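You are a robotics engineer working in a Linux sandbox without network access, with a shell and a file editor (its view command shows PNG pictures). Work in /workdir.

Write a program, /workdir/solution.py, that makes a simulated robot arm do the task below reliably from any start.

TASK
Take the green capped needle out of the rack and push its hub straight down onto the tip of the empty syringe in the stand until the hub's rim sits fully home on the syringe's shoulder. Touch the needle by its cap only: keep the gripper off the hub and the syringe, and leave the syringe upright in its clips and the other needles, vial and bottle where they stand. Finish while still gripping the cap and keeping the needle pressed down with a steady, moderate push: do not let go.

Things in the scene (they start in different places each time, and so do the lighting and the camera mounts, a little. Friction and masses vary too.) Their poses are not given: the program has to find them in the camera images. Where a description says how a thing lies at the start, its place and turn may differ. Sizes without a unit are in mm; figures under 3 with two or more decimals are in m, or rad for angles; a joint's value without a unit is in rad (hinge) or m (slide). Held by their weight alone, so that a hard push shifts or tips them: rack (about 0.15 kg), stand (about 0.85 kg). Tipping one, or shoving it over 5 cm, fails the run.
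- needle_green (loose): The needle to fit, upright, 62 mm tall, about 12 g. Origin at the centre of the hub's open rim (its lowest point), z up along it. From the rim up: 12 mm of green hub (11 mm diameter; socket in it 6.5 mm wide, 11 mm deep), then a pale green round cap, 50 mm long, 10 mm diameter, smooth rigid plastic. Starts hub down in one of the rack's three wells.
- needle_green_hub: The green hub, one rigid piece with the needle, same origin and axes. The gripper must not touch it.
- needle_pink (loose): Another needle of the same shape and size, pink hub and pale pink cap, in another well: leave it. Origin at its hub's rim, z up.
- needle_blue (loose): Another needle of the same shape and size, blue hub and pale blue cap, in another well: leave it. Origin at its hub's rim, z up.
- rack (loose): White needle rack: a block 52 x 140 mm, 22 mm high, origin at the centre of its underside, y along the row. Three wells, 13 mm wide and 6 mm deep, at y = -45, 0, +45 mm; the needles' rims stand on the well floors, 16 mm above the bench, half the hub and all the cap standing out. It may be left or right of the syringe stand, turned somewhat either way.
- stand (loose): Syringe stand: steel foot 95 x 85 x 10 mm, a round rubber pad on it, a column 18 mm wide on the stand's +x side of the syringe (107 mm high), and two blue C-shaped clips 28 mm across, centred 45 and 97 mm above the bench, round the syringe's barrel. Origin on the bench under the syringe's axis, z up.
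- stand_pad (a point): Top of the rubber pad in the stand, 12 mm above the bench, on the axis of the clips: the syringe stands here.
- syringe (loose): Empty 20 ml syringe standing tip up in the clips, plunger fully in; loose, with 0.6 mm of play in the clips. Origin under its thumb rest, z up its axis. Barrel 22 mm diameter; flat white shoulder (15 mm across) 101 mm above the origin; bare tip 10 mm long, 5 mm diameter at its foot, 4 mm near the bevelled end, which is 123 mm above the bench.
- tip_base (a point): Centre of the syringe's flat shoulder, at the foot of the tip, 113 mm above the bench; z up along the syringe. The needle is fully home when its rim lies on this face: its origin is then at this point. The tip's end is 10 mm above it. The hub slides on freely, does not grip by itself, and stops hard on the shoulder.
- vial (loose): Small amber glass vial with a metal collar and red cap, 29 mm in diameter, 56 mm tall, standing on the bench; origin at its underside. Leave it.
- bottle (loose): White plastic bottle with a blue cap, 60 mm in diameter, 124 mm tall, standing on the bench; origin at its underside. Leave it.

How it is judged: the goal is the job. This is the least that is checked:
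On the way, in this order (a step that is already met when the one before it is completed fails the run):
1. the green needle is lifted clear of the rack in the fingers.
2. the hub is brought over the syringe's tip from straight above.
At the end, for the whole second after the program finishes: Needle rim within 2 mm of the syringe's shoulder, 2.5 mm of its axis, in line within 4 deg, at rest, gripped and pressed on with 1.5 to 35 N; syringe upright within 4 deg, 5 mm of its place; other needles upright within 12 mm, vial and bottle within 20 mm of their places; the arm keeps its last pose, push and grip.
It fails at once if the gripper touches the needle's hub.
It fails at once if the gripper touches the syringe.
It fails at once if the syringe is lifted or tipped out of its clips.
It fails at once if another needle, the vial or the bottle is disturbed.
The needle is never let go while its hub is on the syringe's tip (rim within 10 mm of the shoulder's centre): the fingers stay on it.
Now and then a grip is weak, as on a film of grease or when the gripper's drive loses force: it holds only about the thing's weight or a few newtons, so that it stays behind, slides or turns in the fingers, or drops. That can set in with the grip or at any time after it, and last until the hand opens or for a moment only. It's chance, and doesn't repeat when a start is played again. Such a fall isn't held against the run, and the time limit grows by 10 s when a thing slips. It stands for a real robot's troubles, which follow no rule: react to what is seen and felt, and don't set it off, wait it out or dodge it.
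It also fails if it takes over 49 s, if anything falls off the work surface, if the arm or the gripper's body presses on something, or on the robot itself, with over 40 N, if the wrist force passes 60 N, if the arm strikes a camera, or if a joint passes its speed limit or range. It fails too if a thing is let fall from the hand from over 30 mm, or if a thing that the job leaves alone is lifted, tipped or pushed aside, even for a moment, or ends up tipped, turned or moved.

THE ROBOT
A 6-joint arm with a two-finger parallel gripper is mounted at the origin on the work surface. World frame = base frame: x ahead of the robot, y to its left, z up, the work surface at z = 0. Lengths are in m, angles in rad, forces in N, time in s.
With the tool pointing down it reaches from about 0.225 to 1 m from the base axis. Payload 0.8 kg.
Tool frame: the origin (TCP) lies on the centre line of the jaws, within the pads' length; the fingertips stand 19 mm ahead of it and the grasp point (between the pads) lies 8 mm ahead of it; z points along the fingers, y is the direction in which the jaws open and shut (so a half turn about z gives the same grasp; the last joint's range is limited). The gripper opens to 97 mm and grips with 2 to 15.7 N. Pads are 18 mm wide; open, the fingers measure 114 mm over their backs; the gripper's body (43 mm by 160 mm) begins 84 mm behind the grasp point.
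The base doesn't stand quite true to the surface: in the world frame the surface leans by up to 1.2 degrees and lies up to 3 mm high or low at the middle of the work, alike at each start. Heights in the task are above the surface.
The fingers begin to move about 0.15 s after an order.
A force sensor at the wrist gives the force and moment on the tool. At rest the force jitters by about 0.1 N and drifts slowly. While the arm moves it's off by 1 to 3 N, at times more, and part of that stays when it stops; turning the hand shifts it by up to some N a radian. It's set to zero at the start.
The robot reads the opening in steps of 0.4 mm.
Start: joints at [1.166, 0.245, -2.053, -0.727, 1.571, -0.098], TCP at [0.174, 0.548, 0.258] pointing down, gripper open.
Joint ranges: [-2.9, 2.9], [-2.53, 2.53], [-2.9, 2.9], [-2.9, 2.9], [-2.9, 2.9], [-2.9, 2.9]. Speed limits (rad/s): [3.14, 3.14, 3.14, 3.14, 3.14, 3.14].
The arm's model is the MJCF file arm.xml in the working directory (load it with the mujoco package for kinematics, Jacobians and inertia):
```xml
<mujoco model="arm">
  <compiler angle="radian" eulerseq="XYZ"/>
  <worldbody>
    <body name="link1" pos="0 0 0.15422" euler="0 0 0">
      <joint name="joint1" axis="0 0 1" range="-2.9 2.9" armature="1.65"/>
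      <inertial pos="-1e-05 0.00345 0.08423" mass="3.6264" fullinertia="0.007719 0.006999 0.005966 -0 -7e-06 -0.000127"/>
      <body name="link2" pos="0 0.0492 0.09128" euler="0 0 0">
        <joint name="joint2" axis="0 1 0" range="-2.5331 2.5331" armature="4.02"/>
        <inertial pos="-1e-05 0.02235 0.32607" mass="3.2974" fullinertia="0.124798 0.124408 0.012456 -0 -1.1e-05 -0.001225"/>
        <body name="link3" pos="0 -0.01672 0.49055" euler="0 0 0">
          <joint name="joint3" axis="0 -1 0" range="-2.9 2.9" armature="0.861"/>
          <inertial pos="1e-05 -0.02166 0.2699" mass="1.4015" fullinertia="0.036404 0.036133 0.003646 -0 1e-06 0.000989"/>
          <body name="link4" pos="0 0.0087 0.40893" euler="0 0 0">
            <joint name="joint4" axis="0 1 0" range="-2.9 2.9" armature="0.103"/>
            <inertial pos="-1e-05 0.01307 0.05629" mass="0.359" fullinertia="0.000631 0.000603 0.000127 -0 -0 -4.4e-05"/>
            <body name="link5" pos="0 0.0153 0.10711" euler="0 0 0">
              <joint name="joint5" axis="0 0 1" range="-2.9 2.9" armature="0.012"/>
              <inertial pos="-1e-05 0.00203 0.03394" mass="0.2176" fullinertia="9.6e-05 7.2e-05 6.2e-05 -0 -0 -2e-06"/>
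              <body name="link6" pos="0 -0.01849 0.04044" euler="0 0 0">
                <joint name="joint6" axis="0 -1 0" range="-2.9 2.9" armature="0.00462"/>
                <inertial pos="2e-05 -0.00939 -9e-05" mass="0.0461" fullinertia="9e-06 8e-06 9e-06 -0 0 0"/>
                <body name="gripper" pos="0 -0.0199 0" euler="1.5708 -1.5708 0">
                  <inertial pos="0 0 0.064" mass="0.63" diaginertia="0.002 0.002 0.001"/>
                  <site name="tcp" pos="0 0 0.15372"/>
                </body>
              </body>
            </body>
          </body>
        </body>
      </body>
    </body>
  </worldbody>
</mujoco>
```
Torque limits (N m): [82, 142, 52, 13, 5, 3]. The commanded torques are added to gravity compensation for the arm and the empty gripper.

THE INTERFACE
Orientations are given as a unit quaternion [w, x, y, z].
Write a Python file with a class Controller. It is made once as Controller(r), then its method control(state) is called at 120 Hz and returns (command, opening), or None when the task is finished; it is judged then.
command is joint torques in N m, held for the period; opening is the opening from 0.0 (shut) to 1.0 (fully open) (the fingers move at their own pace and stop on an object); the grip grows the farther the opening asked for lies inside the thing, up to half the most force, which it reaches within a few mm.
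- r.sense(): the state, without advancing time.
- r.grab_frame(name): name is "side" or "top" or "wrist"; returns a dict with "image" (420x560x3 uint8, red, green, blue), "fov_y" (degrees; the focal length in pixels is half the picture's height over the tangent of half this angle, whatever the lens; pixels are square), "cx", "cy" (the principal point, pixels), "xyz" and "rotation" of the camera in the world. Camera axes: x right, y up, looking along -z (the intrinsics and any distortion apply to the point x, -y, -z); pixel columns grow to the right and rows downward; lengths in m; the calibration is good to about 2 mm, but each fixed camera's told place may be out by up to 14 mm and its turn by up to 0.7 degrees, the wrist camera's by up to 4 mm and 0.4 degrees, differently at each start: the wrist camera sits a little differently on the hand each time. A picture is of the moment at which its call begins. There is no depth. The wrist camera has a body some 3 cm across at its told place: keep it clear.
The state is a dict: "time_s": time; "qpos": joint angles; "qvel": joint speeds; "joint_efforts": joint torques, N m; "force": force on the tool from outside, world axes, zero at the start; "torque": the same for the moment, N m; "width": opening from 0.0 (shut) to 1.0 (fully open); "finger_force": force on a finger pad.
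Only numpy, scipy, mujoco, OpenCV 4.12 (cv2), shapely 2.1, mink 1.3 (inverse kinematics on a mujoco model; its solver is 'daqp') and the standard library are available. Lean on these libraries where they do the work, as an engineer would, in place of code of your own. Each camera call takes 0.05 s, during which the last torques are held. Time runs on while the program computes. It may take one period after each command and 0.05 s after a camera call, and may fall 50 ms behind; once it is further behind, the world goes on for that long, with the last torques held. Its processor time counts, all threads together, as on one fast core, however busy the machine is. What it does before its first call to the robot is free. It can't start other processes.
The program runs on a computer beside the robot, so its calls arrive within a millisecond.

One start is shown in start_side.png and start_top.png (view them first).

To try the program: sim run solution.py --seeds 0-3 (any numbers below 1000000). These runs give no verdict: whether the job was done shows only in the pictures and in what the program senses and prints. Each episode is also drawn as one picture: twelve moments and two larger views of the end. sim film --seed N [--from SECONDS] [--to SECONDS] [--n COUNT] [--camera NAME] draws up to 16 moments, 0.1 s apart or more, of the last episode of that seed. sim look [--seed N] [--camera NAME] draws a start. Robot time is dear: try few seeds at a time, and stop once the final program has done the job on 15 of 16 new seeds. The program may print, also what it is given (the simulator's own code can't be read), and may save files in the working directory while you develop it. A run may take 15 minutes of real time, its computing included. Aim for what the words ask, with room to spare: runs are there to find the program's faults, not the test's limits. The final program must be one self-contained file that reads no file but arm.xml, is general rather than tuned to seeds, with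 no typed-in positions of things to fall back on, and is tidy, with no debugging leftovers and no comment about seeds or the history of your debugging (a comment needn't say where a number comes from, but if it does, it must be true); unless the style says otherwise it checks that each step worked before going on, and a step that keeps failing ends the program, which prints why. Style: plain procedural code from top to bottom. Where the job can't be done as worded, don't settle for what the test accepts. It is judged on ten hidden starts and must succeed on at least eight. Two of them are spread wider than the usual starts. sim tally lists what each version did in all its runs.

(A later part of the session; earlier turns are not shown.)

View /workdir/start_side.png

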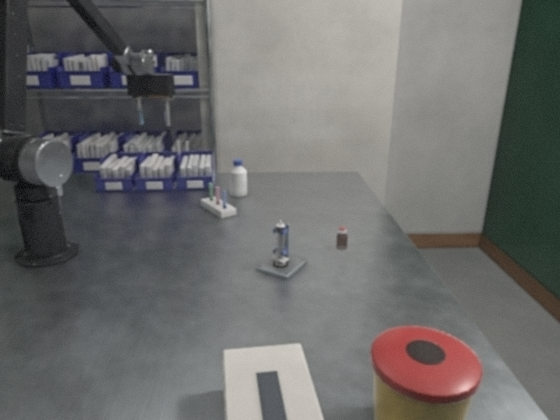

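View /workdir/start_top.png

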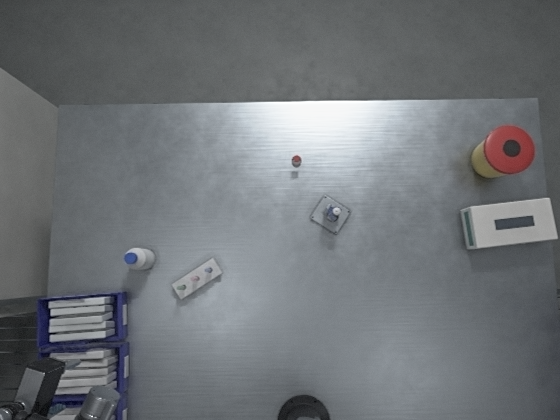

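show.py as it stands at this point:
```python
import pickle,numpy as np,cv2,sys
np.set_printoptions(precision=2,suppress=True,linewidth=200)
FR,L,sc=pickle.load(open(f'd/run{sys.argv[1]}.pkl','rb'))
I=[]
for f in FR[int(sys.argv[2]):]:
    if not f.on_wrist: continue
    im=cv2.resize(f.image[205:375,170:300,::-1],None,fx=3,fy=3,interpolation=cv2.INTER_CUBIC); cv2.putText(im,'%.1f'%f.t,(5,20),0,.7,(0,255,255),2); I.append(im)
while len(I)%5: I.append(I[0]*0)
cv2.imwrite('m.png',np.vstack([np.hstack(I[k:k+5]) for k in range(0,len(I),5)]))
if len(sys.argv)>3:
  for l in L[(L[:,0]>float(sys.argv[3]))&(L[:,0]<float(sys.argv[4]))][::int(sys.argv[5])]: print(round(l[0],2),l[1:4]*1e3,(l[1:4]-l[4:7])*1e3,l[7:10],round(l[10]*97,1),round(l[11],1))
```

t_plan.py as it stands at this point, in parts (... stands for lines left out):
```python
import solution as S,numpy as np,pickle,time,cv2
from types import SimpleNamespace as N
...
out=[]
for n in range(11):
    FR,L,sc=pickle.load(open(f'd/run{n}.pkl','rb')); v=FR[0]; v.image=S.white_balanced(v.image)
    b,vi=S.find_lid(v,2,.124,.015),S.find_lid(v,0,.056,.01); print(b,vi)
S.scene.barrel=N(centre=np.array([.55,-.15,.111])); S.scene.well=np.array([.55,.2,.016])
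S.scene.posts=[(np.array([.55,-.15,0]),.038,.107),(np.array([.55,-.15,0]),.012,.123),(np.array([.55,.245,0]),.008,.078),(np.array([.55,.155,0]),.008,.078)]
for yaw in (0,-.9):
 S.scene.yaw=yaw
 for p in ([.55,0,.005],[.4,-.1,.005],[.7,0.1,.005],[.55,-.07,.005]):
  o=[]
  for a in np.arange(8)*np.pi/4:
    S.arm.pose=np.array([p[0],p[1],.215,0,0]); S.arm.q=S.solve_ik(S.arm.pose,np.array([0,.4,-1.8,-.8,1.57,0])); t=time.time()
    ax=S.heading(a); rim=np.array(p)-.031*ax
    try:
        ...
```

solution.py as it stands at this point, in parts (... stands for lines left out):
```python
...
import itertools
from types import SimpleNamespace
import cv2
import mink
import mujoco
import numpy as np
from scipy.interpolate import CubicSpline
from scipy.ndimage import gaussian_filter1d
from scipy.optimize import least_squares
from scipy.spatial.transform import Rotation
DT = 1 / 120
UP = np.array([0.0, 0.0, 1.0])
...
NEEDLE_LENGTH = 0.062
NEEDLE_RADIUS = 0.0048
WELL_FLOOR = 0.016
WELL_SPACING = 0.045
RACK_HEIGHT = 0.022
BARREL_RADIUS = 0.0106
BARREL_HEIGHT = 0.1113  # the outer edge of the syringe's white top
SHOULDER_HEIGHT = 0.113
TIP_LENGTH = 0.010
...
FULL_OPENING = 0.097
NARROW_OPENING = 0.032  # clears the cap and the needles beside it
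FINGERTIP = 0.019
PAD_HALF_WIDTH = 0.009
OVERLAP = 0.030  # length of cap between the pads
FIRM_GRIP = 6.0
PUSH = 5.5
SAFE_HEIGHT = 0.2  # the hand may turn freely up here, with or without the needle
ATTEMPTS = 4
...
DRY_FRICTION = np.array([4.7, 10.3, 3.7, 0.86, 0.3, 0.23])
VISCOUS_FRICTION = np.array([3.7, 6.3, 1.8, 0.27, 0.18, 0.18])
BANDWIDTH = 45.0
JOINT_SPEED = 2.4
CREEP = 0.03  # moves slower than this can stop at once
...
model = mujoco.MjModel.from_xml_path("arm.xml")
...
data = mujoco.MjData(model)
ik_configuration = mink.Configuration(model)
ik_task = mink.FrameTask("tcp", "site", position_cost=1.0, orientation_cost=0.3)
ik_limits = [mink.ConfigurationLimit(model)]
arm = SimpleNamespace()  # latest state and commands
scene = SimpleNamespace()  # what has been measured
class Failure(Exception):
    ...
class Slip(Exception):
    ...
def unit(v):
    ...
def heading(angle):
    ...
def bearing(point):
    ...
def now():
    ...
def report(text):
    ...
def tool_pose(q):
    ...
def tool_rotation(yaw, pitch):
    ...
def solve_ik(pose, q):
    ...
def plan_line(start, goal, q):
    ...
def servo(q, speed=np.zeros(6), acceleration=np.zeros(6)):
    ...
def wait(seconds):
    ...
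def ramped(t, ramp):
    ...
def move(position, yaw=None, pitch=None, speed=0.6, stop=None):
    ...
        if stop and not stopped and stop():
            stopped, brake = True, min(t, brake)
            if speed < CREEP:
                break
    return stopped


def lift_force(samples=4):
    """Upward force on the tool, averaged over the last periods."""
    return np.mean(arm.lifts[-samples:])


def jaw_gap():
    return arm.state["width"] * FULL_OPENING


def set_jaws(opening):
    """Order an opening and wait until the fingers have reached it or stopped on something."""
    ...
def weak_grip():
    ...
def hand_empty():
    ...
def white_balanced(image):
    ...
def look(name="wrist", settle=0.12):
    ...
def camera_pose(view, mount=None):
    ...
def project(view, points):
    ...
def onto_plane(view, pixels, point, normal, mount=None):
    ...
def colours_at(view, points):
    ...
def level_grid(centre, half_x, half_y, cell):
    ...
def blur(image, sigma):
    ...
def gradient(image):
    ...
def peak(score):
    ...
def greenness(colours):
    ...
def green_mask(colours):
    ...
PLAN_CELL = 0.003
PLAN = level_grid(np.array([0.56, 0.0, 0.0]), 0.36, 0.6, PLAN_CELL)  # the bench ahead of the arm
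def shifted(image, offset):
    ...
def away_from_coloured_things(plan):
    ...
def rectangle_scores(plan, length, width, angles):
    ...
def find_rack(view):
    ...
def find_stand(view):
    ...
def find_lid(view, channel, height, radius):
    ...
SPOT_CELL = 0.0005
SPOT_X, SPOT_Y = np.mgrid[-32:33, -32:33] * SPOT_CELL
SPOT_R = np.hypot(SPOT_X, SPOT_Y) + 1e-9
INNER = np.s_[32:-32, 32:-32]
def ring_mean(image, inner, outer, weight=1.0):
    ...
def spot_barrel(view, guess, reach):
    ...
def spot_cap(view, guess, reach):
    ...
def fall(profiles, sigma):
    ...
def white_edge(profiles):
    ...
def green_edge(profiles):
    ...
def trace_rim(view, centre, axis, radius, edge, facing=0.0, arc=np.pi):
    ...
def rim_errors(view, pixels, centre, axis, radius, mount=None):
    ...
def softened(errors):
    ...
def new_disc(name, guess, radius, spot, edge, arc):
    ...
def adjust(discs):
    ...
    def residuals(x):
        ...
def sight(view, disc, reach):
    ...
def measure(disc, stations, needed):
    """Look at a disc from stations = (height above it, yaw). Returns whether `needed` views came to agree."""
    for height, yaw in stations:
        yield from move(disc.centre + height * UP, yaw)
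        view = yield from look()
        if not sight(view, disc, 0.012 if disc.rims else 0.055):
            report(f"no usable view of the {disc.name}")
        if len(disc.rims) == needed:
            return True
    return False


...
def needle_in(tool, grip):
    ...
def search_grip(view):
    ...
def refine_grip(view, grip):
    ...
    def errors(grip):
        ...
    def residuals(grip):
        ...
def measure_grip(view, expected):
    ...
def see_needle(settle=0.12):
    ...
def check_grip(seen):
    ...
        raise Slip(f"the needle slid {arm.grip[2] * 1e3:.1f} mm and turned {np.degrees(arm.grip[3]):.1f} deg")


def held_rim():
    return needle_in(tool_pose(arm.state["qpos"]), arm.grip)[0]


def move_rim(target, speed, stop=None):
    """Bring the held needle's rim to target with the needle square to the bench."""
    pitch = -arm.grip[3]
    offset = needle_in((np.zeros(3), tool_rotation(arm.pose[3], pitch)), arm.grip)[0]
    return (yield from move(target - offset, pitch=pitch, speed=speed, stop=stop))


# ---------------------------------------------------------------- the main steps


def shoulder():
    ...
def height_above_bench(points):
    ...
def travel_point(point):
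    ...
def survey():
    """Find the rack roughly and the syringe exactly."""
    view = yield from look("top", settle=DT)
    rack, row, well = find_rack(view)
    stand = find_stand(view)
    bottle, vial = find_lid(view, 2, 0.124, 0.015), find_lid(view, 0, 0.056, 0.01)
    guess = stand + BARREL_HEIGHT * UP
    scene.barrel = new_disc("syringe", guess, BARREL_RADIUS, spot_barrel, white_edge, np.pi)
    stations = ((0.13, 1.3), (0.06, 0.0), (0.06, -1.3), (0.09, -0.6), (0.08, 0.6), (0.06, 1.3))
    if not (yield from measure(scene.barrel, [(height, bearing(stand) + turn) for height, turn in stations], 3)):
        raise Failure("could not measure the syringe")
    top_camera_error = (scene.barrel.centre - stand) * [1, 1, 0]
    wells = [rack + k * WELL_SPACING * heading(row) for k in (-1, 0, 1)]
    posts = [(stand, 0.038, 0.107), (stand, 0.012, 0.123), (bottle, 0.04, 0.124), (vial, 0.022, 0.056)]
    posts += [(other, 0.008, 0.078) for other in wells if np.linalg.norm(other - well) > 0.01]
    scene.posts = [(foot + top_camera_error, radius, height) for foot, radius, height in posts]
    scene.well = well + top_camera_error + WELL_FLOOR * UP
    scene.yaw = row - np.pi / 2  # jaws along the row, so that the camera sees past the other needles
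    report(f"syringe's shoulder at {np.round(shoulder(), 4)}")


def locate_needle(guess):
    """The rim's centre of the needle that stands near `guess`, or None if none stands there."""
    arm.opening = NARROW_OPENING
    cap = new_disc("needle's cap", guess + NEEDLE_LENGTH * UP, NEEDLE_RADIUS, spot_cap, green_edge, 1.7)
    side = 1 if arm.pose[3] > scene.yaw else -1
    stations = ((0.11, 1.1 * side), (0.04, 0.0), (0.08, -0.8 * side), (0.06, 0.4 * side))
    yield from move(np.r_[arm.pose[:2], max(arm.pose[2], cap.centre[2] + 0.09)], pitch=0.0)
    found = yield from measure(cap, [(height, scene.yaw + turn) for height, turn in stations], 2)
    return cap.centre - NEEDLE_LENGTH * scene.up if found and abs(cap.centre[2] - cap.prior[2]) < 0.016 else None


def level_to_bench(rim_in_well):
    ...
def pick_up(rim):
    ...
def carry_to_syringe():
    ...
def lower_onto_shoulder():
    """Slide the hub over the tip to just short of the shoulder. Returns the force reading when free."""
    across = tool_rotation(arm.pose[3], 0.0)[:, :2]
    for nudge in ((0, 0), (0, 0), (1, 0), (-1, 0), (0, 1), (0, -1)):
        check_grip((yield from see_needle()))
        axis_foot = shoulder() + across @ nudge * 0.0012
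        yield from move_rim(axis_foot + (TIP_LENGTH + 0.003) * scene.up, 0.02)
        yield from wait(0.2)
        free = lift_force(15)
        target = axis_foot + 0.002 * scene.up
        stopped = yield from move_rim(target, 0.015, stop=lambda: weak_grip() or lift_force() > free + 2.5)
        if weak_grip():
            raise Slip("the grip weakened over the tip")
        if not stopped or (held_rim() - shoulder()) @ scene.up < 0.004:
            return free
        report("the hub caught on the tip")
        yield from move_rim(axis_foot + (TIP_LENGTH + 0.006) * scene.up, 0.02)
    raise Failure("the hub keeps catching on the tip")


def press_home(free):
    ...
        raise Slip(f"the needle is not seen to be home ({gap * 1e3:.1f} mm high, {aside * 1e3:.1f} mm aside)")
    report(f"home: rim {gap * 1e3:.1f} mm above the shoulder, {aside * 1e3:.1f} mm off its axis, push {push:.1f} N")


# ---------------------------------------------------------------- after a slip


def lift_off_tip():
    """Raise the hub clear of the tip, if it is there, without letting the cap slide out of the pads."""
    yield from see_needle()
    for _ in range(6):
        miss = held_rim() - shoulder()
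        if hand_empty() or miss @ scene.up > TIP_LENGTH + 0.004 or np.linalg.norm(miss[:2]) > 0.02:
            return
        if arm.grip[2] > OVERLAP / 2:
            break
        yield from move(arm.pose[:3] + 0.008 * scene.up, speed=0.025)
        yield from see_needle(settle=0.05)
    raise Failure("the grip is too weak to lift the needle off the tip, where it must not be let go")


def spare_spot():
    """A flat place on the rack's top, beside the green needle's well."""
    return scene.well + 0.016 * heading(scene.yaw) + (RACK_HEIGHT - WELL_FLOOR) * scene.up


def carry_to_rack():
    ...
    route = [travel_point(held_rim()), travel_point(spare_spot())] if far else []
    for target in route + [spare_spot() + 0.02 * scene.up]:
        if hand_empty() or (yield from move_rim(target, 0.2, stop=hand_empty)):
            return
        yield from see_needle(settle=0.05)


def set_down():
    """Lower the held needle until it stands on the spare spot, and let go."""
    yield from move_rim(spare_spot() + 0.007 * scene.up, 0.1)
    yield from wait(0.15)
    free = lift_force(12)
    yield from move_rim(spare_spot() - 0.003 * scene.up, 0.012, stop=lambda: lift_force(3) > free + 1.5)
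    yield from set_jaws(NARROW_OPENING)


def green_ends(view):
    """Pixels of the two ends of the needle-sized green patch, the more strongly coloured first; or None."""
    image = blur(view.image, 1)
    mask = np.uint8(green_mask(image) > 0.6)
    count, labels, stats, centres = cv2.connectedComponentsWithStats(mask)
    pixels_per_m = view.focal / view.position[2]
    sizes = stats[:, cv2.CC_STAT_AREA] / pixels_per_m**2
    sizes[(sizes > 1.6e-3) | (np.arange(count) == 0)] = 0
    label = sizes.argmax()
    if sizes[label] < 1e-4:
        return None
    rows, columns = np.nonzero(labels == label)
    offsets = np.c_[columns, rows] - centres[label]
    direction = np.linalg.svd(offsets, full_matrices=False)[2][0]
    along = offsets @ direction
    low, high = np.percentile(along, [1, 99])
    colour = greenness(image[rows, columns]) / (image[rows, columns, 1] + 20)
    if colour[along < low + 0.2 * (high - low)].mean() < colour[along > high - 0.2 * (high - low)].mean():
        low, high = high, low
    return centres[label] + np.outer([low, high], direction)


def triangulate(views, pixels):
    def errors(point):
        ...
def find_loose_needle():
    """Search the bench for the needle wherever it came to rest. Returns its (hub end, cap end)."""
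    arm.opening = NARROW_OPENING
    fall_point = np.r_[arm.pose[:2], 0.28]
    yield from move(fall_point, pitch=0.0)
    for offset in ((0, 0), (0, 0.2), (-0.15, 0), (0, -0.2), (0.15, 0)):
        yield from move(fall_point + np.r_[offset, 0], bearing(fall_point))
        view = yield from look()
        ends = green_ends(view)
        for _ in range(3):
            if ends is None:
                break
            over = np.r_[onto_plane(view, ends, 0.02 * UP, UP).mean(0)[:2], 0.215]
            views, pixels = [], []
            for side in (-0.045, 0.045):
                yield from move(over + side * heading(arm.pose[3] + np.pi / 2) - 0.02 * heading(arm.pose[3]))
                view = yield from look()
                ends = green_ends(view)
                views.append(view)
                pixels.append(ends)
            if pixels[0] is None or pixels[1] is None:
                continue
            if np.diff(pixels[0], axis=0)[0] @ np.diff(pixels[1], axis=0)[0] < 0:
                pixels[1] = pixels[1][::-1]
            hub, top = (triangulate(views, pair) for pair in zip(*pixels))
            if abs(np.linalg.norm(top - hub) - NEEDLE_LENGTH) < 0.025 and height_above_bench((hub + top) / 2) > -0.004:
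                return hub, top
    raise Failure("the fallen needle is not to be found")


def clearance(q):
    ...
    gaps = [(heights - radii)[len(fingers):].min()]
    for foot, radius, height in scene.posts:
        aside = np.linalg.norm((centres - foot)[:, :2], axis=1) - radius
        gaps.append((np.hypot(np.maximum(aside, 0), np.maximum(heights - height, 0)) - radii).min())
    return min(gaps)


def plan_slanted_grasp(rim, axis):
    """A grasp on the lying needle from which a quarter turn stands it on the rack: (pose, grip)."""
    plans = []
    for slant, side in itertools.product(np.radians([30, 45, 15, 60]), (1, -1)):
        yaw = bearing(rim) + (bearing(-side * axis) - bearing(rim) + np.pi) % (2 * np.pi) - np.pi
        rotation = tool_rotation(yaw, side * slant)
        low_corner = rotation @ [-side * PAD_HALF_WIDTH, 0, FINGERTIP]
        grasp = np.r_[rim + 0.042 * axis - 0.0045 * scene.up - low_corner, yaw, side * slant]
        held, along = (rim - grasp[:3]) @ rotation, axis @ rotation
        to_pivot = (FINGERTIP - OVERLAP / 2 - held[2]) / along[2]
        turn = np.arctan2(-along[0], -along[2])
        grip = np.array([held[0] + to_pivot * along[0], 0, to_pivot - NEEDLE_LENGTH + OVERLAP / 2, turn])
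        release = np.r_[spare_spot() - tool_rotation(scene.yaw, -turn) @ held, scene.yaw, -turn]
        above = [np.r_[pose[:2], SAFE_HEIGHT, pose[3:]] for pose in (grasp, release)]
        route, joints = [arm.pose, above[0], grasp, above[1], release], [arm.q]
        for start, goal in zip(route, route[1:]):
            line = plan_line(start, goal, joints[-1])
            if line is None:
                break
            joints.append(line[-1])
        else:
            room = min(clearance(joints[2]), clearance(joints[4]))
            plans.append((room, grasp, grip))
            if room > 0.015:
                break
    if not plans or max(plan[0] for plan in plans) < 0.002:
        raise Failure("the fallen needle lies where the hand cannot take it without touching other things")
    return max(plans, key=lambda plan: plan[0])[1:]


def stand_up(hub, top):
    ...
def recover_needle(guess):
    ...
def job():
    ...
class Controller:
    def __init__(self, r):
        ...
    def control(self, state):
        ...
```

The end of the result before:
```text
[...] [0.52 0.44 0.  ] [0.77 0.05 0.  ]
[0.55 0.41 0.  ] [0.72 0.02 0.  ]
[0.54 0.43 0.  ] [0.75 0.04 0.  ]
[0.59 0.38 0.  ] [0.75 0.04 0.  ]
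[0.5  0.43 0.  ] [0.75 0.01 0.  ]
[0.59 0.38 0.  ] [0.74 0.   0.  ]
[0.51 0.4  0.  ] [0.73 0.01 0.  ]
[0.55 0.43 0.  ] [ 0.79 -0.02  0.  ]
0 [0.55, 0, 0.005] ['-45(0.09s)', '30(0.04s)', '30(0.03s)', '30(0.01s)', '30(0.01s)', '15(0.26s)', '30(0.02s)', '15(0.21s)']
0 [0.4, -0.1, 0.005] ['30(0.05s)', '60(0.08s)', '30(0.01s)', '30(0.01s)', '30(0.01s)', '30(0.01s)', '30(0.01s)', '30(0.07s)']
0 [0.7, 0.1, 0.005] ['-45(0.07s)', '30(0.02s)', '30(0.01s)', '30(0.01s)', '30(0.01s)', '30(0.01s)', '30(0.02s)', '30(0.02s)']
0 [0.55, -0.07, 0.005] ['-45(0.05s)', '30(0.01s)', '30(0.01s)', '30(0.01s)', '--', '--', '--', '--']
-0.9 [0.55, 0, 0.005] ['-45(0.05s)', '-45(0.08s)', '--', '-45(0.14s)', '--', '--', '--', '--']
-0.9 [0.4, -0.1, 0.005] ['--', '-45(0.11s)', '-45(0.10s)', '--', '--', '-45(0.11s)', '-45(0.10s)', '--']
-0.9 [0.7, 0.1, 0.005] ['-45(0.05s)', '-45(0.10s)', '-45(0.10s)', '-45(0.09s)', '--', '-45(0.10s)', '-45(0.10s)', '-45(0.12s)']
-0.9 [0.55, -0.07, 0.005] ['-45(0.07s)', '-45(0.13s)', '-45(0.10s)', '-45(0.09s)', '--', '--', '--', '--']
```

```bash
cd /workdir; sed -i 's/^ S.scene.yaw=yaw/ S.scene.yaw=yaw; S.scene.posts[2:]=[(S.scene.well+k*.045*S.heading(yaw+np.pi\/2),.008,.078) for k in(-1,1)]/' t_plan.py; OPENBLAS_NUM_THREADS=1 python t_plan.py | tail -4
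cat > inj.py <<'E'

# ---- development: rehearse the recoveries ----
_C2=Controller; _I=SimpleNamespace(on=False,done=False,t=0)
class Controller(_C2):
    def control(self,st):
        if hasattr(scene,'well') and not _I.done and not _I.on and arm.opening==0 and st['finger_force']>5:
            d=np.linalg.norm((arm.pose[:3]-shoulder())[:2])
            if MODE=='press': _I.on = d<.01 and lift_force()>3+np.median(arm.lifts)
            else: _I.on = d<WHERE
            _I.t=st['time_s']
        if _I.on and MODE!='drop':
            st=dict(st,finger_force=1.9)
            if arm.opening>0: _I.on=False; _I.done=True
        out=_C2.control(self,st)
        if _I.on and MODE=='drop' and out is not None:
            out=(out[0],0.14)
            if st['time_s']>_I.t+.25: _I.on=False; _I.done=True
        return out
E
(cat solution.py tail.py inj.py; echo "MODE='press'") > devp.py; (cat solution.py tail.py inj.py; echo "MODE='drop';WHERE=.22") > devd.py; sim run devp.py --seeds 11; sim run devd.py --seeds 12-13
```

```text
-0.9 [0.55, 0, 0.005] ['-30(0.05s)', '30(0.01s)', '30(0.01s)', '30(0.01s)', '30(0.01s)', '15(0.13s)', '30(0.02s)', '15(0.12s)']
-0.9 [0.4, -0.1, 0.005] ['30(0.02s)', '60(0.10s)', '30(0.01s)', '30(0.01s)', '30(0.01s)', '30(0.01s)', '30(0.01s)', '30(0.05s)']
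-0.9 [0.7, 0.1, 0.005] ['-30(0.07s)', '30(0.01s)', '30(0.01s)', '30(0.08s)', '30(0.01s)', '30(0.01s)', '30(0.01s)', '30(0.01s)']
-0.9 [0.55, -0.07, 0.005] ['-45(0.07s)', '30(0.02s)', '30(0.01s)', '30(0.01s)', '--', '--', '--', '--']
seed 11: ran (29.31 s, 0.33 s of it while the program computed)
  peaks (forces smoothed over 0.04 s; joint_speed as a share of its limit): {'wrist_N': 5.85, 'joint_speed': 0.77}
  printed:
      4.7 s  syringe's shoulder at [ 0.52 -0.18  0.11]
     13.0 s  slip: the cap slides in the fingers under the push
     28.0 s  home: rim 0.1 mm above the shoulder, 0.2 mm off its axis, push 5.4 N
    saved 11
seed 11 drawn, picture: /workdir/pics/film_15_11.png
1 run
seed 12: ran (14.65 s, 0.17 s of it while the program computed)
  peaks (forces smoothed over 0.04 s; joint_speed as a share of its limit): {'wrist_N': 1.36, 'joint_speed': 0.76}
  printed:
      3.8 s  syringe's shoulder at [0.45 0.27 0.12]
     10.1 s  slip: the grip weakened on the way
     10.3 s  the needle fell
     13.3 s  needle found from [0.43 0.18 0.01] to [0.44 0.24 0.02]
     13.3 s  giving up: the fallen needle lies where the hand cannot take it without touching other things
    saved 13
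seed 13: ran (14.47 s, 0.33 s of it while the program computed)
  peaks (forces smoothed over 0.04 s; joint_speed as a share of its limit): {'wrist_N': 1.39, 'joint_speed': 0.76}
  printed:
      4.0 s  syringe's shoulder at [0.57 0.3  0.12]
     10.1 s  slip: the grip weakened on the way
     10.2 s  the needle fell
     13.0 s  needle found from [0.57 0.23 0.01] to [0.58 0.28 0.04]
     13.0 s  giving up: the fallen needle lies where the hand cannot take it without touching other things
    saved 12
seed 12 drawn, picture: /workdir/pics/film_17_12.png
seed 13 drawn, picture: /workdir/pics/film_17_13.png
2 run
```

View /workdir/pics/film_17_12.png

View /workdir/pics/film_17_13.png

```bash
cd /workdir; python show.py 11 8 12 28 40
```

View /workdir/m.png

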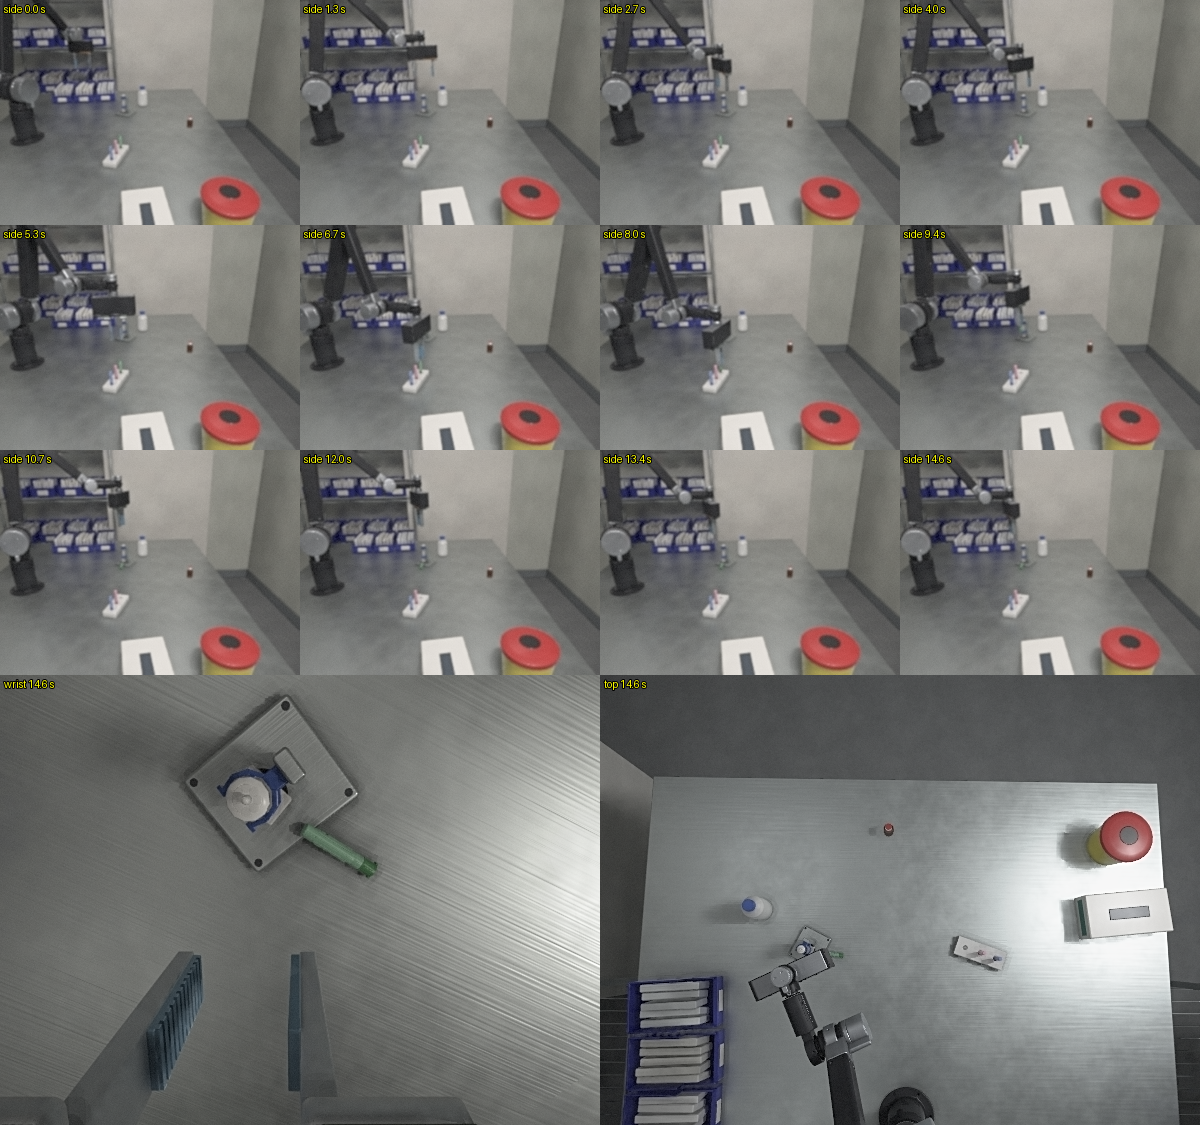

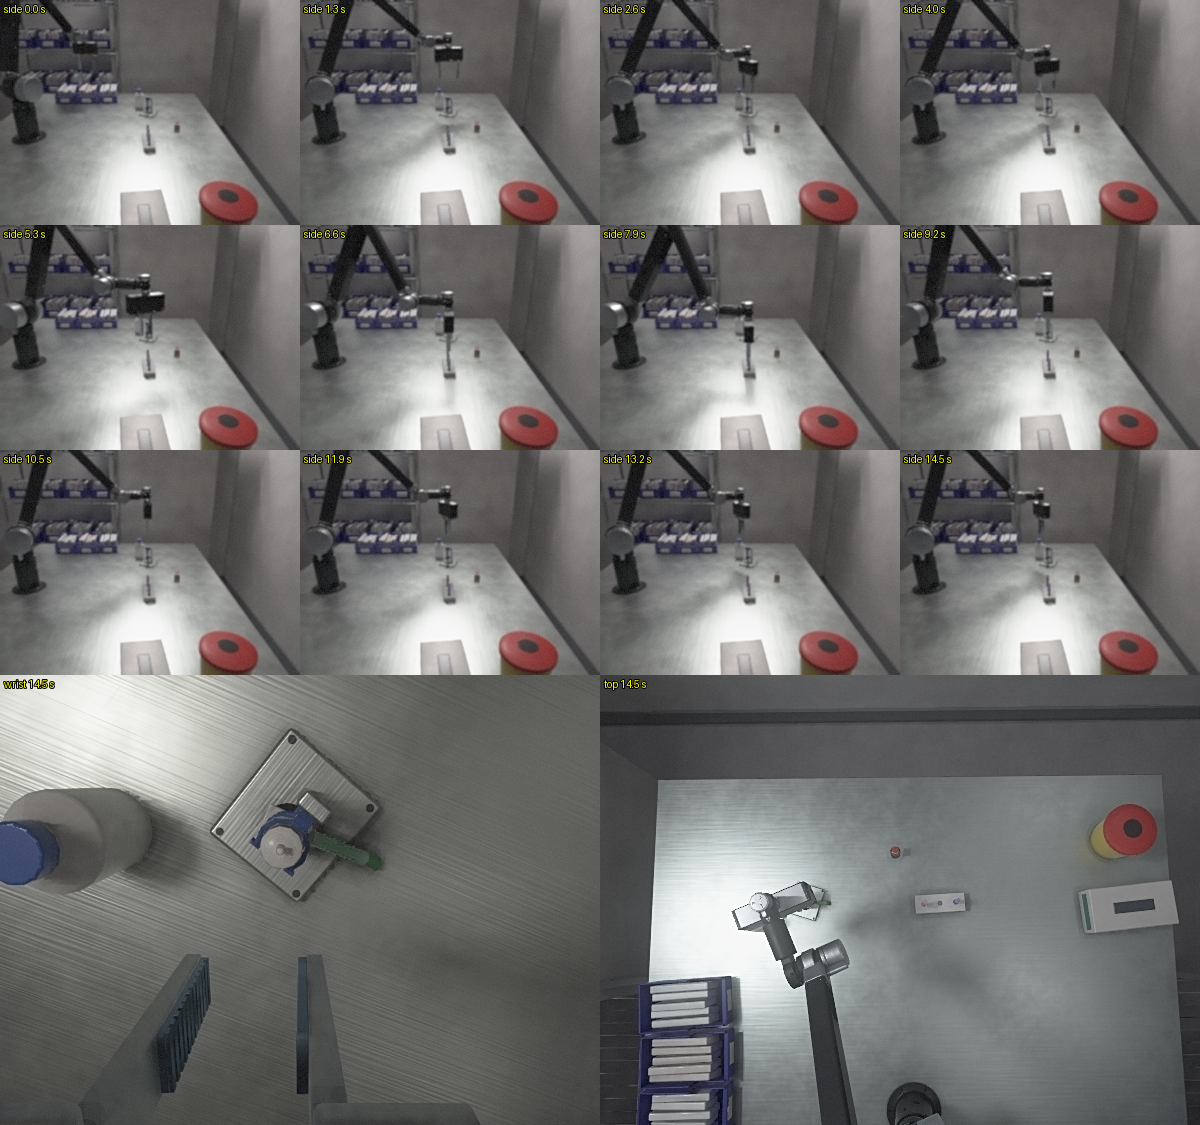

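```text
12.01 [ 519.19 -176.94  165.03] [-0.03 -0.11 -0.  ] [-0.07  1.1   0.56] 9.8 7.8
12.34 [ 519.22 -176.87  163.04] [-0.01 -0.06  0.01] [-0.33  0.6   0.01] 9.8 7.8
12.68 [ 519.24 -176.87  161.7 ] [ 0.   -0.07  0.  ] [-0.25  0.78 -0.06] 9.8 7.8
13.01 [ 519.36 -176.94  160.5 ] [ 0.11 -0.15  0.13] [-0.65  1.    2.87] 9.8 7.8
13.39 [ 518.93 -176.73  163.33] [-0.3   0.08 -0.26] [-0.28  0.98 -0.11] 9.8 1.9
13.78 [ 519.13 -176.84  168.31] [-0.08  0.02 -0.1 ] [-0.78  1.04 -0.77] 9.8 1.9
14.11 [ 519.19 -176.95  176.13] [ 0.02 -0.02  0.04] [-0.62  0.79  0.38] 9.8 1.9
14.49 [ 519.04 -176.96  187.28] [-0.07  0.1  -0.25] [-0.6   0.35 -0.25] 9.8 1.9
14.88 [ 527.51 -162.58  187.69] [ 0.09  0.15 -0.01] [-1.42  1.73  0.25] 9.8 1.9
15.21 [ 559.26 -107.97  188.37] [-0.02 -0.08  0.01] [-1.85  1.28 -1.33] 9.8 1.9
15.54 [592.76 -50.27 189.1 ] [ 0.   -0.03  0.04] [-0.17  1.16 -0.66] 9.8 1.9
15.88 [626.21   7.47 189.72] [-0.03  0.07 -0.04] [-1.06 -0.47  0.36] 9.8 1.9
16.21 [653.91  55.05 190.34] [0.03 0.04 0.01] [0.07 0.87 0.66] 9.8 1.9
16.59 [656.8   60.08 189.34] [-0.01  0.03 -0.02] [-0.17  0.66  0.34] 9.8 1.9
16.92 [657.07  60.57 138.26] [0.05 0.04 0.06] [-0.08  1.93  0.1 ] 9.8 1.9
17.26 [657.23  61.07  93.61] [0.01 0.13 0.02] [-0.86  1.13 -0.46] 9.8 1.9
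17.64 [657.42  61.06  80.61] [ 0.11 -0.01  0.19] [ 0.45  0.43 -0.14] 9.8 1.9
17.98 [657.32  61.1   79.04] [-0.    0.01  0.02] [-0.37  0.72  0.3 ] 9.8 1.9
18.31 [657.38  61.1   75.02] [ 0.04 -0.02  0.01] [-0.43  0.61 -0.39] 9.8 1.9
18.64 [657.51  61.16  73.15] [0.16 0.02 0.04] [-0.37  0.79  0.77] 10.1 0.0
18.98 [657.37  61.16  73.1 ] [ 0.02  0.02 -0.02] [-0.47  1.    0.25] 31.8 0.0
19.31 [657.4   61.02 131.25] [ 0.05 -0.12  0.07] [1.4  0.76 1.74] 31.8 0.0
19.64 [657.31  61.1  174.52] [-0.04 -0.04 -0.07] [-0.3   0.49  0.21] 31.8 0.0
19.98 [657.47  61.1  181.27] [ 0.02 -0.17 -0.02] [-1.88  0.99 -0.55] 31.8 0.0
20.31 [657.65  61.36 193.39] [ 0.01 -0.13  0.01] [-0.48 -0.91  0.35] 31.8 0.0
20.69 [657.63  61.41 194.51] [-0.02 -0.12 -0.07] [-0.55  0.02  0.06] 31.8 0.0
21.02 [657.83  60.99 173.8 ] [-0.   -0.07  0.04] [-0.83 -0.4   1.22] 31.8 0.0
21.36 [658.23  59.95 130.98] [ 0.02 -0.17  0.01] [-0.78 -0.31 -0.26] 31.8 0.0
21.69 [658.3   59.96 125.85] [ 0.03 -0.05  0.04] [-0.53  0.79  0.2 ] 31.8 0.0
22.08 [658.17  59.96  92.93] [ 0.01 -0.12  0.02] [-0.68  0.51  0.43] 31.8 0.0
22.41 [658.17  59.96  73.91] [ 0.08 -0.16  0.05] [-0.21  1.1   0.27] 31.8 0.0
22.74 [658.17  59.98  73.91] [ 0.07 -0.13  0.05] [-0.41  1.04  0.2 ] 9.8 7.8
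23.08 [657.81  59.97  85.59] [-0.23 -0.03 -0.27] [-0.92  0.6  -0.45] 9.8 7.8
23.46 [657.82  60.2  105.35] [ 0.01  0.24 -0.01] [ 1.01  2.11 -0.86] 9.8 7.8
23.79 [656.89  59.77 180.85] [-0.01 -0.02 -0.04] [-0.31  0.89  0.81] 9.8 7.8
24.12 [653.53  54.44 189.75] [-0.03  0.26  0.02] [0.41 1.96 0.34] 9.8 7.8
24.46 [603.15 -32.87 188.69] [-0.05 -0.43  0.01] [-0.05  3.47  1.75] 9.8 7.8
24.79 [ 538.54 -143.63  187.33] [ 0.03  0.11 -0.02] [-1.6  -0.83  2.27] 9.8 7.8
25.12 [ 519.18 -176.99  186.91] [0.01 0.02 0.01] [0.   0.68 0.03] 9.8 7.8
25.51 [ 519.21 -176.95  176.99] [-0.01 -0.04  0.05] [-0.64  0.34  0.27] 9.8 7.8
25.84 [ 519.22 -176.96  174.07] [-0.   -0.07  0.06] [-0.43  0.75  0.66] 9.8 7.8
26.18 [ 519.22 -176.96  171.31] [-0.01 -0.09  0.04] [-0.45  0.81  0.84] 9.8 7.8
26.51 [ 519.24 -176.93  166.28] [-0.02 -0.11  0.01] [-0.3   0.56  0.49] 9.8 7.8
26.84 [ 519.25 -176.88  163.02] [-0.02 -0.09  0.05] [-0.49  0.85  0.06] 9.8 7.8
27.18 [ 519.27 -176.86  161.67] [-0.01 -0.08  0.02] [0.01 0.77 0.1 ] 9.8 7.8
27.51 [ 519.54 -177.    161.01] [ 0.25 -0.23  0.26] [-0.48  0.65  6.19] 9.8 7.9
27.89 [ 519.54 -177.    161.01] [ 0.25 -0.23  0.26] [-0.54  0.77  6.06] 9.8 7.8
```

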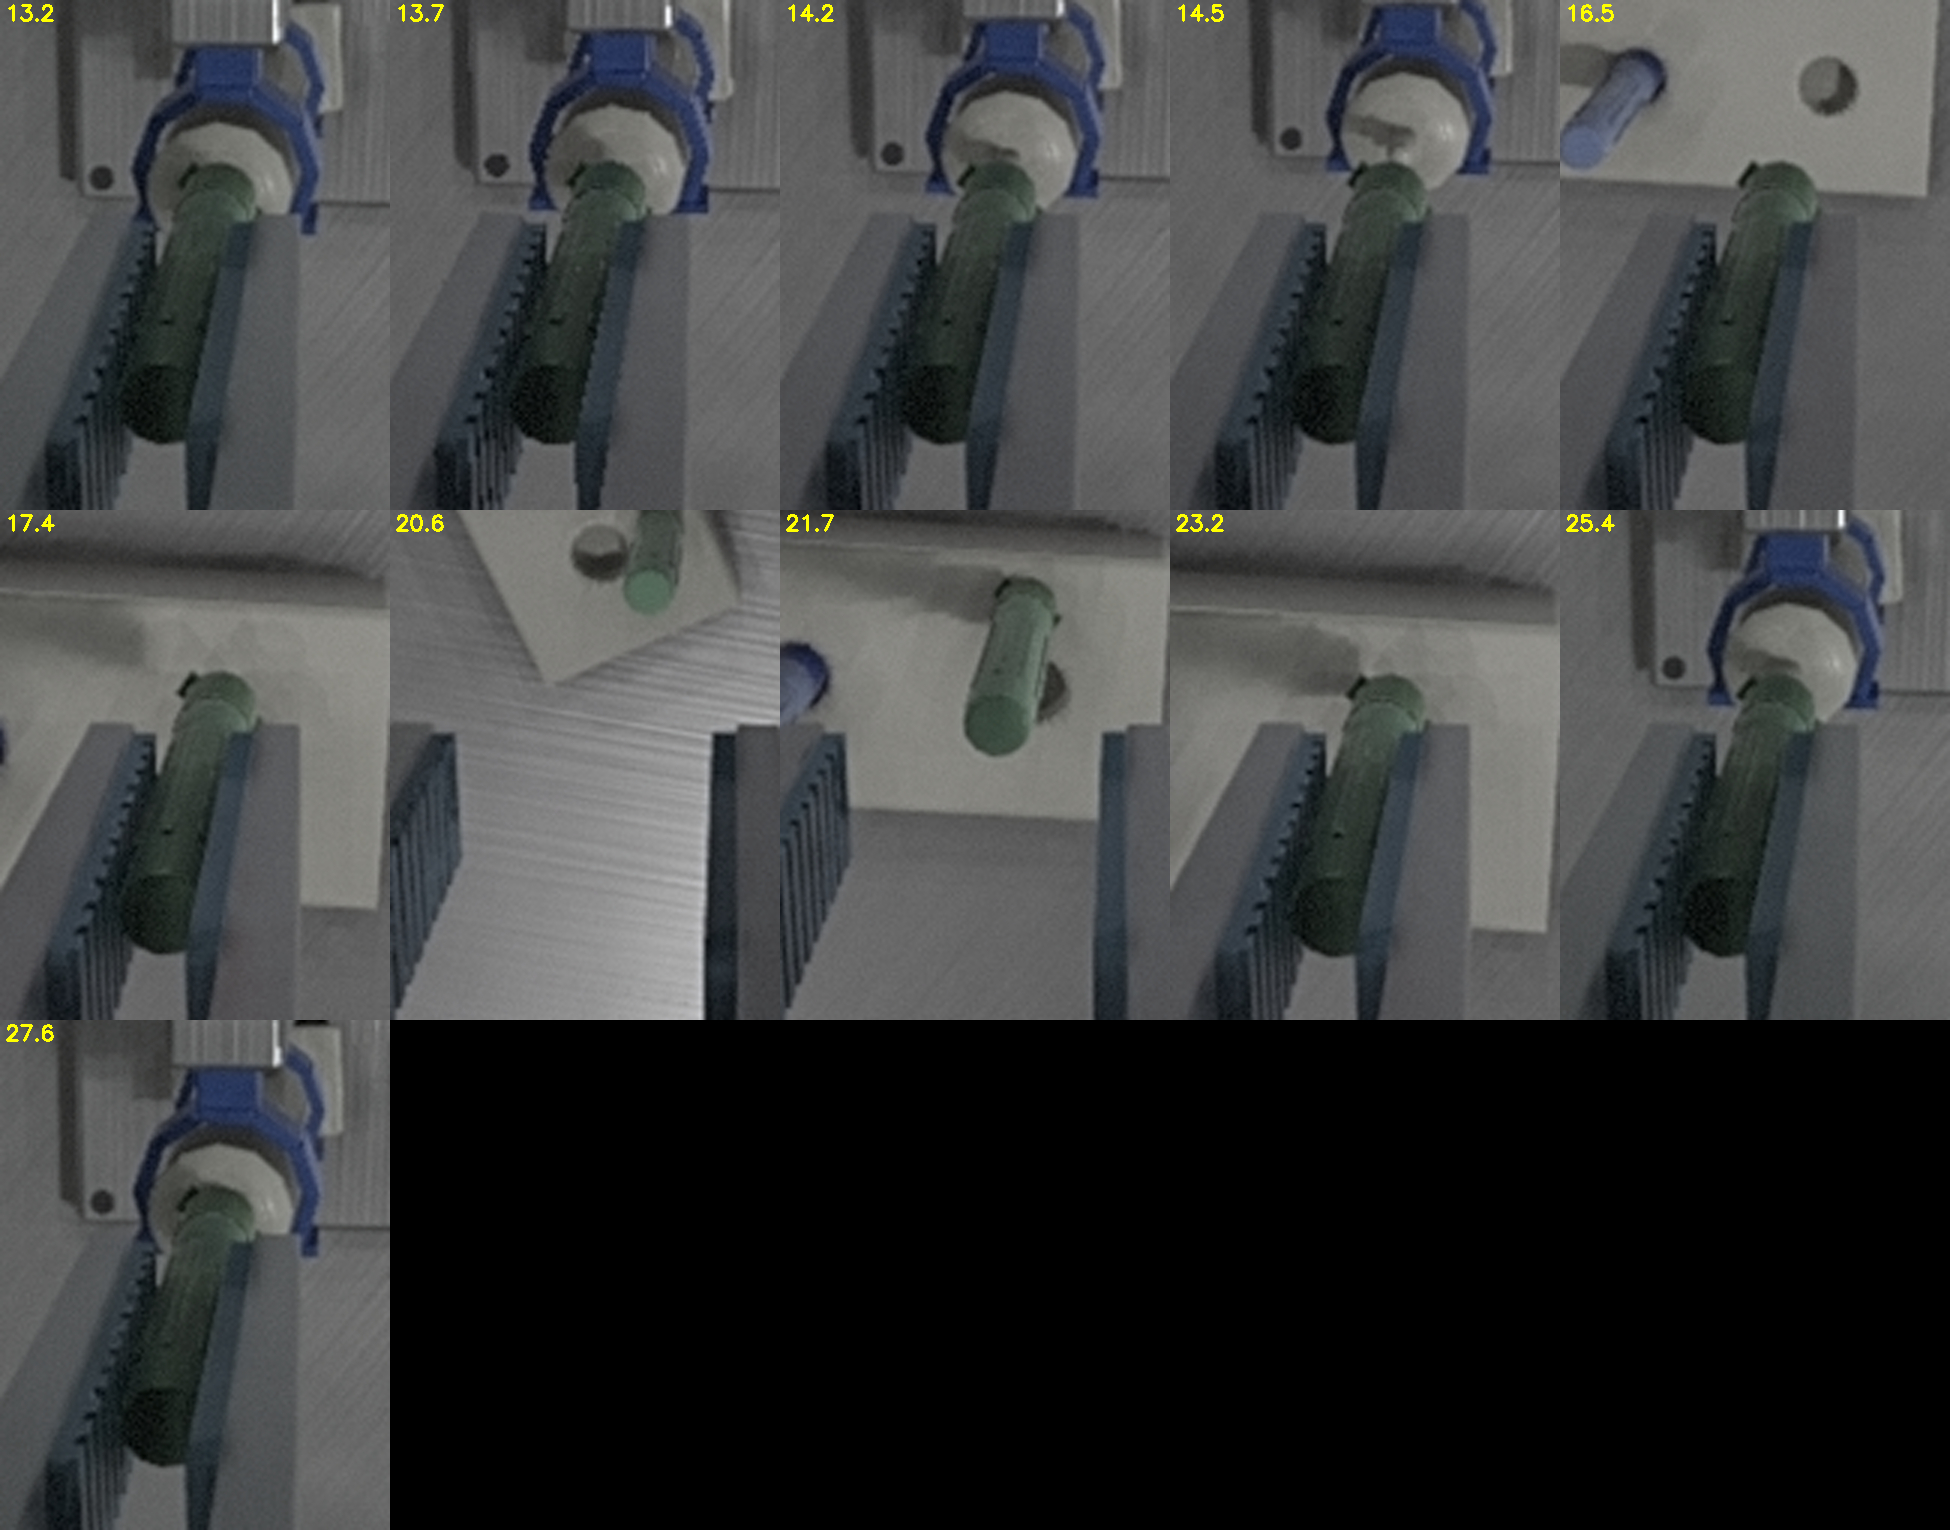

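```bash
cd /workdir; python - <<'E'
s=open('solution.py').read()
def rep(a,b):
    global s
    assert a in s,a
    s=s.replace(a,b)
rep("posts = [(stand, 0.038, 0.107), (stand, 0.012, 0.123), (bottle","posts = [(stand, 0.02, 0.123), (bottle")
a=s.index('def lift_off_tip'); b=s.index('def spare_spot')
s=s[:a]+'''def hub_over_tip(height):
    """Whether the held needle's rim is over the shoulder and less than `height` above it."""
    miss = held_rim() - shoulder()
    return not hand_empty() and miss @ scene.up < height and np.linalg.norm(miss[:2]) < 0.012


def lift_off_tip():
    """Raise the hub clear of the tip. If the needle stays behind, take the cap deeper again and return False."""
    for _ in range(6):
        if not hub_over_tip(TIP_LENGTH + 0.004):
            return True
        if arm.grip[2] > OVERLAP / 2:
            break
        yield from move(arm.pose[:3] + 0.008 * scene.up, speed=0.025)
        yield from see_needle(settle=0.05)
    free = lift_force(6)
    yield from move(arm.pose[:3] - max(arm.grip[2], 0) * scene.up, speed=0.015, stop=lambda: lift_force() > free + 2.5)
    return False


def press_again_or_lift_off():
    """Returns True if a hub that is already on the tip could be pressed home, False once it is clear of the tip."""
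    for _ in range(3):
        seen = yield from see_needle()
        if seen and hub_over_tip(TIP_LENGTH - 0.003) and not weak_grip() and arm.grip[2] > -0.006:
            yield from move(arm.pose[:3] + 0.001 * scene.up, speed=0.01)
            try:
                yield from press_home((yield from resting_force()))
                return True
            except Slip as reason:
                report(f"slip: {reason}")
                yield from see_needle()
        if (yield from lift_off_tip()):
            return False
    raise Failure("the grip is too weak to press the needle or lift it off the tip, where it must not be let go")


'''+s[b:]
rep('''def jaw_gap():''','''def resting_force():
    """Stand still and return the reading that later pushes are measured from."""
    yield from wait(0.2)
    return lift_force(15)


def jaw_gap():''')
rep('''        yield from wait(0.2)
        free = lift_force(15)
        target''','''        free = yield from resting_force()
        target''')
a=s.index('def set_down'); b=s.index('def green_ends')
s=s[:a]+'''def set_down(place):
    """Lower the tool to where the held needle touches down, expected at `place`, and let go."""
    yield from move(place + 0.007 * scene.up, speed=0.2)
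    free = yield from resting_force()
    yield from move(place - 0.003 * scene.up, speed=0.012, stop=lambda: lift_force(3) > free + 1.5)
    yield from set_jaws(NARROW_OPENING)


'''+s[b:]
rep('''def move_rim(target, speed, stop=None):
    """Bring the held needle's rim to target with the needle square to the bench."""
    pitch = -arm.grip[3]
    offset = needle_in((np.zeros(3), tool_rotation(arm.pose[3], pitch)), arm.grip)[0]
    return (yield from move(target - offset, pitch=pitch, speed=speed, stop=stop))
''','''def move_rim(target, speed, stop=None):
    """Bring the held needle's rim to target with the needle square to the bench."""
    pitch = -arm.grip[3]
    offset = needle_in((np.zeros(3), tool_rotation(arm.pose[3], pitch)), arm.grip)[0]
    return (yield from move(target - offset, pitch=pitch, speed=speed, stop=stop))
''')
a=s.index('def plan_slanted_grasp'); b=s.index('class Controller')
s=s[:a]+'''def plan_transfer(rim, axis, upright):
    """Poses (grasp, release) that take the lying needle by its cap and stand it on the spare spot or,
    if not `upright`, only lay it on the open bench. None if there is no room for the hand."""
    open_bench = (shoulder() + scene.well) / 2
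    open_bench = open_bench - 0.1 * heading(bearing(open_bench)) + (0.005 - height_above_bench(open_bench)) * UP
    slants = np.radians([30, 45, 15, 60] if upright else [-20, -40, 0, 20])
    best, most_room = None, 0.003
    for from_rim, slant, side in itertools.product((0.042, 0.03), slants, (1, -1)):
        yaw = bearing(rim) + (bearing(-side * axis) - bearing(rim) + np.pi) % (2 * np.pi) - np.pi
        rotation = tool_rotation(yaw, side * slant)
        low_corner = rotation @ [-np.sign(side * slant) * PAD_HALF_WIDTH, 0, FINGERTIP]
        if from_rim < 0.04 and slant > 0:  # the pad's other corner would come near the hub
            continue
        grasp = np.r_[rim + from_rim * axis - 0.0045 * scene.up - low_corner, yaw, side * slant]
        held, along = (rim - grasp[:3]) @ rotation, axis @ rotation
        pitch = -np.arctan2(-along[0], -along[2])
        if upright:
            place, angles = spare_spot(), (scene.yaw, pitch)
        else:
            place, angles = open_bench - from_rim * heading(bearing(axis)), (yaw, pitch + side * np.pi / 2)
        release = np.r_[place - tool_rotation(*angles) @ held, angles]
        joints = plan_route([above(grasp), grasp, above(release), release])
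        room = min(clearance(joints[1]), clearance(joints[3])) if joints else -np.inf
        if room > most_room:
            best, most_room = (grasp, release), room
        if room > 0.02:
            break
    return best


def above(pose):
    return np.r_[pose[:2], SAFE_HEIGHT, pose[3:]]


def plan_route(poses):
    """The joint angles at each of the poses when they are visited in turn, or None if that cannot be done."""
    joints = [arm.q]
    for start, goal in zip([arm.pose] + poses, poses):
        line = plan_line(start, goal, joints[-1])
        if line is None:
            return None
        joints.append(line[-1])
    return joints[1:]


def transfer(grasp, release):
    """Pick the lying needle up and put it down again as planned. Returns whether it was carried all the way."""
    arm.opening = 0.024
    yield from move(above(grasp)[:3], *grasp[3:])
    free = yield from resting_force()
    blocked = yield from move(grasp[:3] + 0.012 * UP, speed=0.12, stop=lambda: lift_force() > free + 6)
    if not blocked:
        free = yield from resting_force()
        touched = yield from move(grasp[:3] - 0.004 * UP, speed=0.02, stop=lambda: lift_force(3) > free + 3)
        blocked = arm.pose[2] > grasp[2] + 0.004
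        yield from move(arm.pose[:3] + 0.001 * UP if touched else grasp[:3], speed=0.02)
    if blocked:
        return False
    yield from set_jaws(0.0)
    if not weak_grip() and jaw_gap() < 0.012:
        yield from move(above(grasp)[:3], speed=0.3)
        yield from move(above(release)[:3], *release[3:], speed=0.4, stop=hand_empty)
        if not hand_empty():
            yield from set_down(release[:3])
            return True
    yield from set_jaws(0.024)
    return False


def recover_needle(guess):
    """The rim's centre of the needle standing ready to be gripped; `guess` is where it should be, if known."""
    for _ in range(ATTEMPTS):
        rim = None if guess is None else (yield from locate_needle(guess))
        if rim is not None:
            return rim
        hub, top = yield from find_loose_needle()
        report(f"needle found, hub at {np.round(hub, 3)}, cap's end at {np.round(top, 3)}")
        axis, guess = unit(top - hub), None
        if abs(axis @ scene.up) > 0.8:
            guess = max(hub, top, key=lambda end: end[2]) - NEEDLE_LENGTH * scene.up
            continue
        if abs(axis @ scene.up) < 0.1:
            axis = unit(axis - (axis @ scene.up) * scene.up)
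        rim = (hub + top) / 2 - NEEDLE_LENGTH / 2 * axis
        stand_up = plan_transfer(rim, axis, upright=True)
        plan = stand_up or plan_transfer(rim, axis, upright=False)
        if plan is None:
            raise Failure("the fallen needle lies where the hand cannot take it without touching other things")
        if (yield from transfer(*plan)) and stand_up:
            guess = spare_spot()
    raise Failure("could not stand the needle up again")


# ---------------------------------------------------------------- the job


def job():
    yield from survey()
    rim = yield from locate_needle(scene.well)
    if rim is None:
        raise Failure("could not measure the green needle in the rack")
    level_to_bench(rim)
    rim = scene.well
    for attempt in range(ATTEMPTS):
        if attempt:
            rim = yield from recover_needle(rim)
        if not (yield from pick_up(rim)):
            continue
        try:
            check_grip(seen=True)
            yield from carry_to_syringe()
            free = yield from lower_onto_shoulder()
            yield from press_home(free)
            return
        except Slip as reason:
            report(f"slip: {reason}")
        if (yield from press_again_or_lift_off()):
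            return
        yield from carry_to_rack()
        if hand_empty():
            report("the needle fell")
            rim = None
        else:
            rim = spare_spot()
            yield from set_down(arm.pose[:3] + rim - held_rim())
    raise Failure("the grip keeps failing")


'''+s[b:]
rep('''    yield from move(fall_point, pitch=0.0)
''','''    yield from rise(SAFE_HEIGHT)
''')
rep('''    yield from move(np.r_[arm.pose[:2], max(arm.pose[2], cap.centre[2] + 0.09)], pitch=0.0)
''','''    yield from rise(cap.centre[2] + 0.09)
''')
rep("yield from move(fall_point + np.r_[offset, 0], bearing(fall_point))","yield from move(fall_point + np.r_[offset, 0], bearing(fall_point), 0.0)")
rep("yield from move(disc.centre + height * UP, yaw)","yield from move(disc.centre + height * UP, yaw, 0.0)")
rep('''def lift_force(''','''def rise(height):
    if arm.pose[2] < height - 0.01:
        yield from move(np.r_[arm.pose[:2], height], speed=0.4)


def lift_force(''')
open('solution.py','w').write(s)
E
(cat solution.py tail.py inj.py; echo "MODE='drop';WHERE=.22") > devd.py;(cat solution.py tail.py inj.py; echo "MODE='drop';WHERE=.5") > deve.py; sim run devd.py --seeds 12; sim run deve.py --seeds 14-15
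```

```text
seed 12: ran (45.38 s, 0.1 s of it while the program computed)
  peaks (forces smoothed over 0.04 s; joint_speed as a share of its limit): {'wrist_N': 6.08, 'joint_speed': 0.77}
  printed:
      3.6 s  syringe's shoulder at [0.45 0.27 0.12]
      9.8 s  slip: the grip weakened on the way
      9.9 s  the needle fell
     12.4 s  needle found, hub at [0.45 0.18 0.01], cap's end at [0.41 0.23 0.02]
     25.0 s  needle found, hub at [0.37 0.02 0.01], cap's end at [0.33 0.07 0.01]
     44.1 s  home: rim 0.4 mm above the shoulder, 0.3 mm off its axis, push 5.3 N
    saved 14
seed 12 drawn, picture: /workdir/pics/film_18_12.png
1 run
seed 14: ran (18.92 s, 0.17 s of it while the program computed)
  peaks (forces smoothed over 0.04 s; joint_speed as a share of its limit): {'wrist_N': 6.95, 'joint_speed': 0.77}
  printed:
      4.0 s  syringe's shoulder at [0.51 0.09 0.12]
      7.8 s  bad grip: 7.8 N on the pads, slid 11.2 mm
     17.5 s  home: rim 1.2 mm above the shoulder, 0.3 mm off its axis, push 5.5 N
    saved 15
seed 15: stopped at 59.00 s: out of time (59.0 s, 0.18 s of it while the program computed)
  peaks (forces smoothed over 0.04 s; joint_speed as a share of its limit): {'wrist_N': 4.05, 'joint_speed': 0.77}
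  printed:
      4.6 s  syringe's shoulder at [ 0.42 -0.28  0.11]
     10.2 s  slip: the grip weakened on the way
     10.4 s  the needle fell
     12.8 s  needle found, hub at [0.49 0.09 0.01], cap's end at [0.47 0.03 0.01]
     22.5 s  needle found, hub at [0.48 0.11 0.01], cap's end at [0.47 0.05 0.01]
     35.9 s  no usable view of the needle's cap
     36.8 s  no usable view of the needle's cap
     37.9 s  no usable view of the needle's cap
     41.1 s  needle found, hub at [0.49 0.27 0.01], cap's end at [0.43 0.27 0.01]
seed 14 drawn, picture: /workdir/pics/film_20_14.png
seed 15 drawn, picture: /workdir/pics/film_20_15.png
2 run
```

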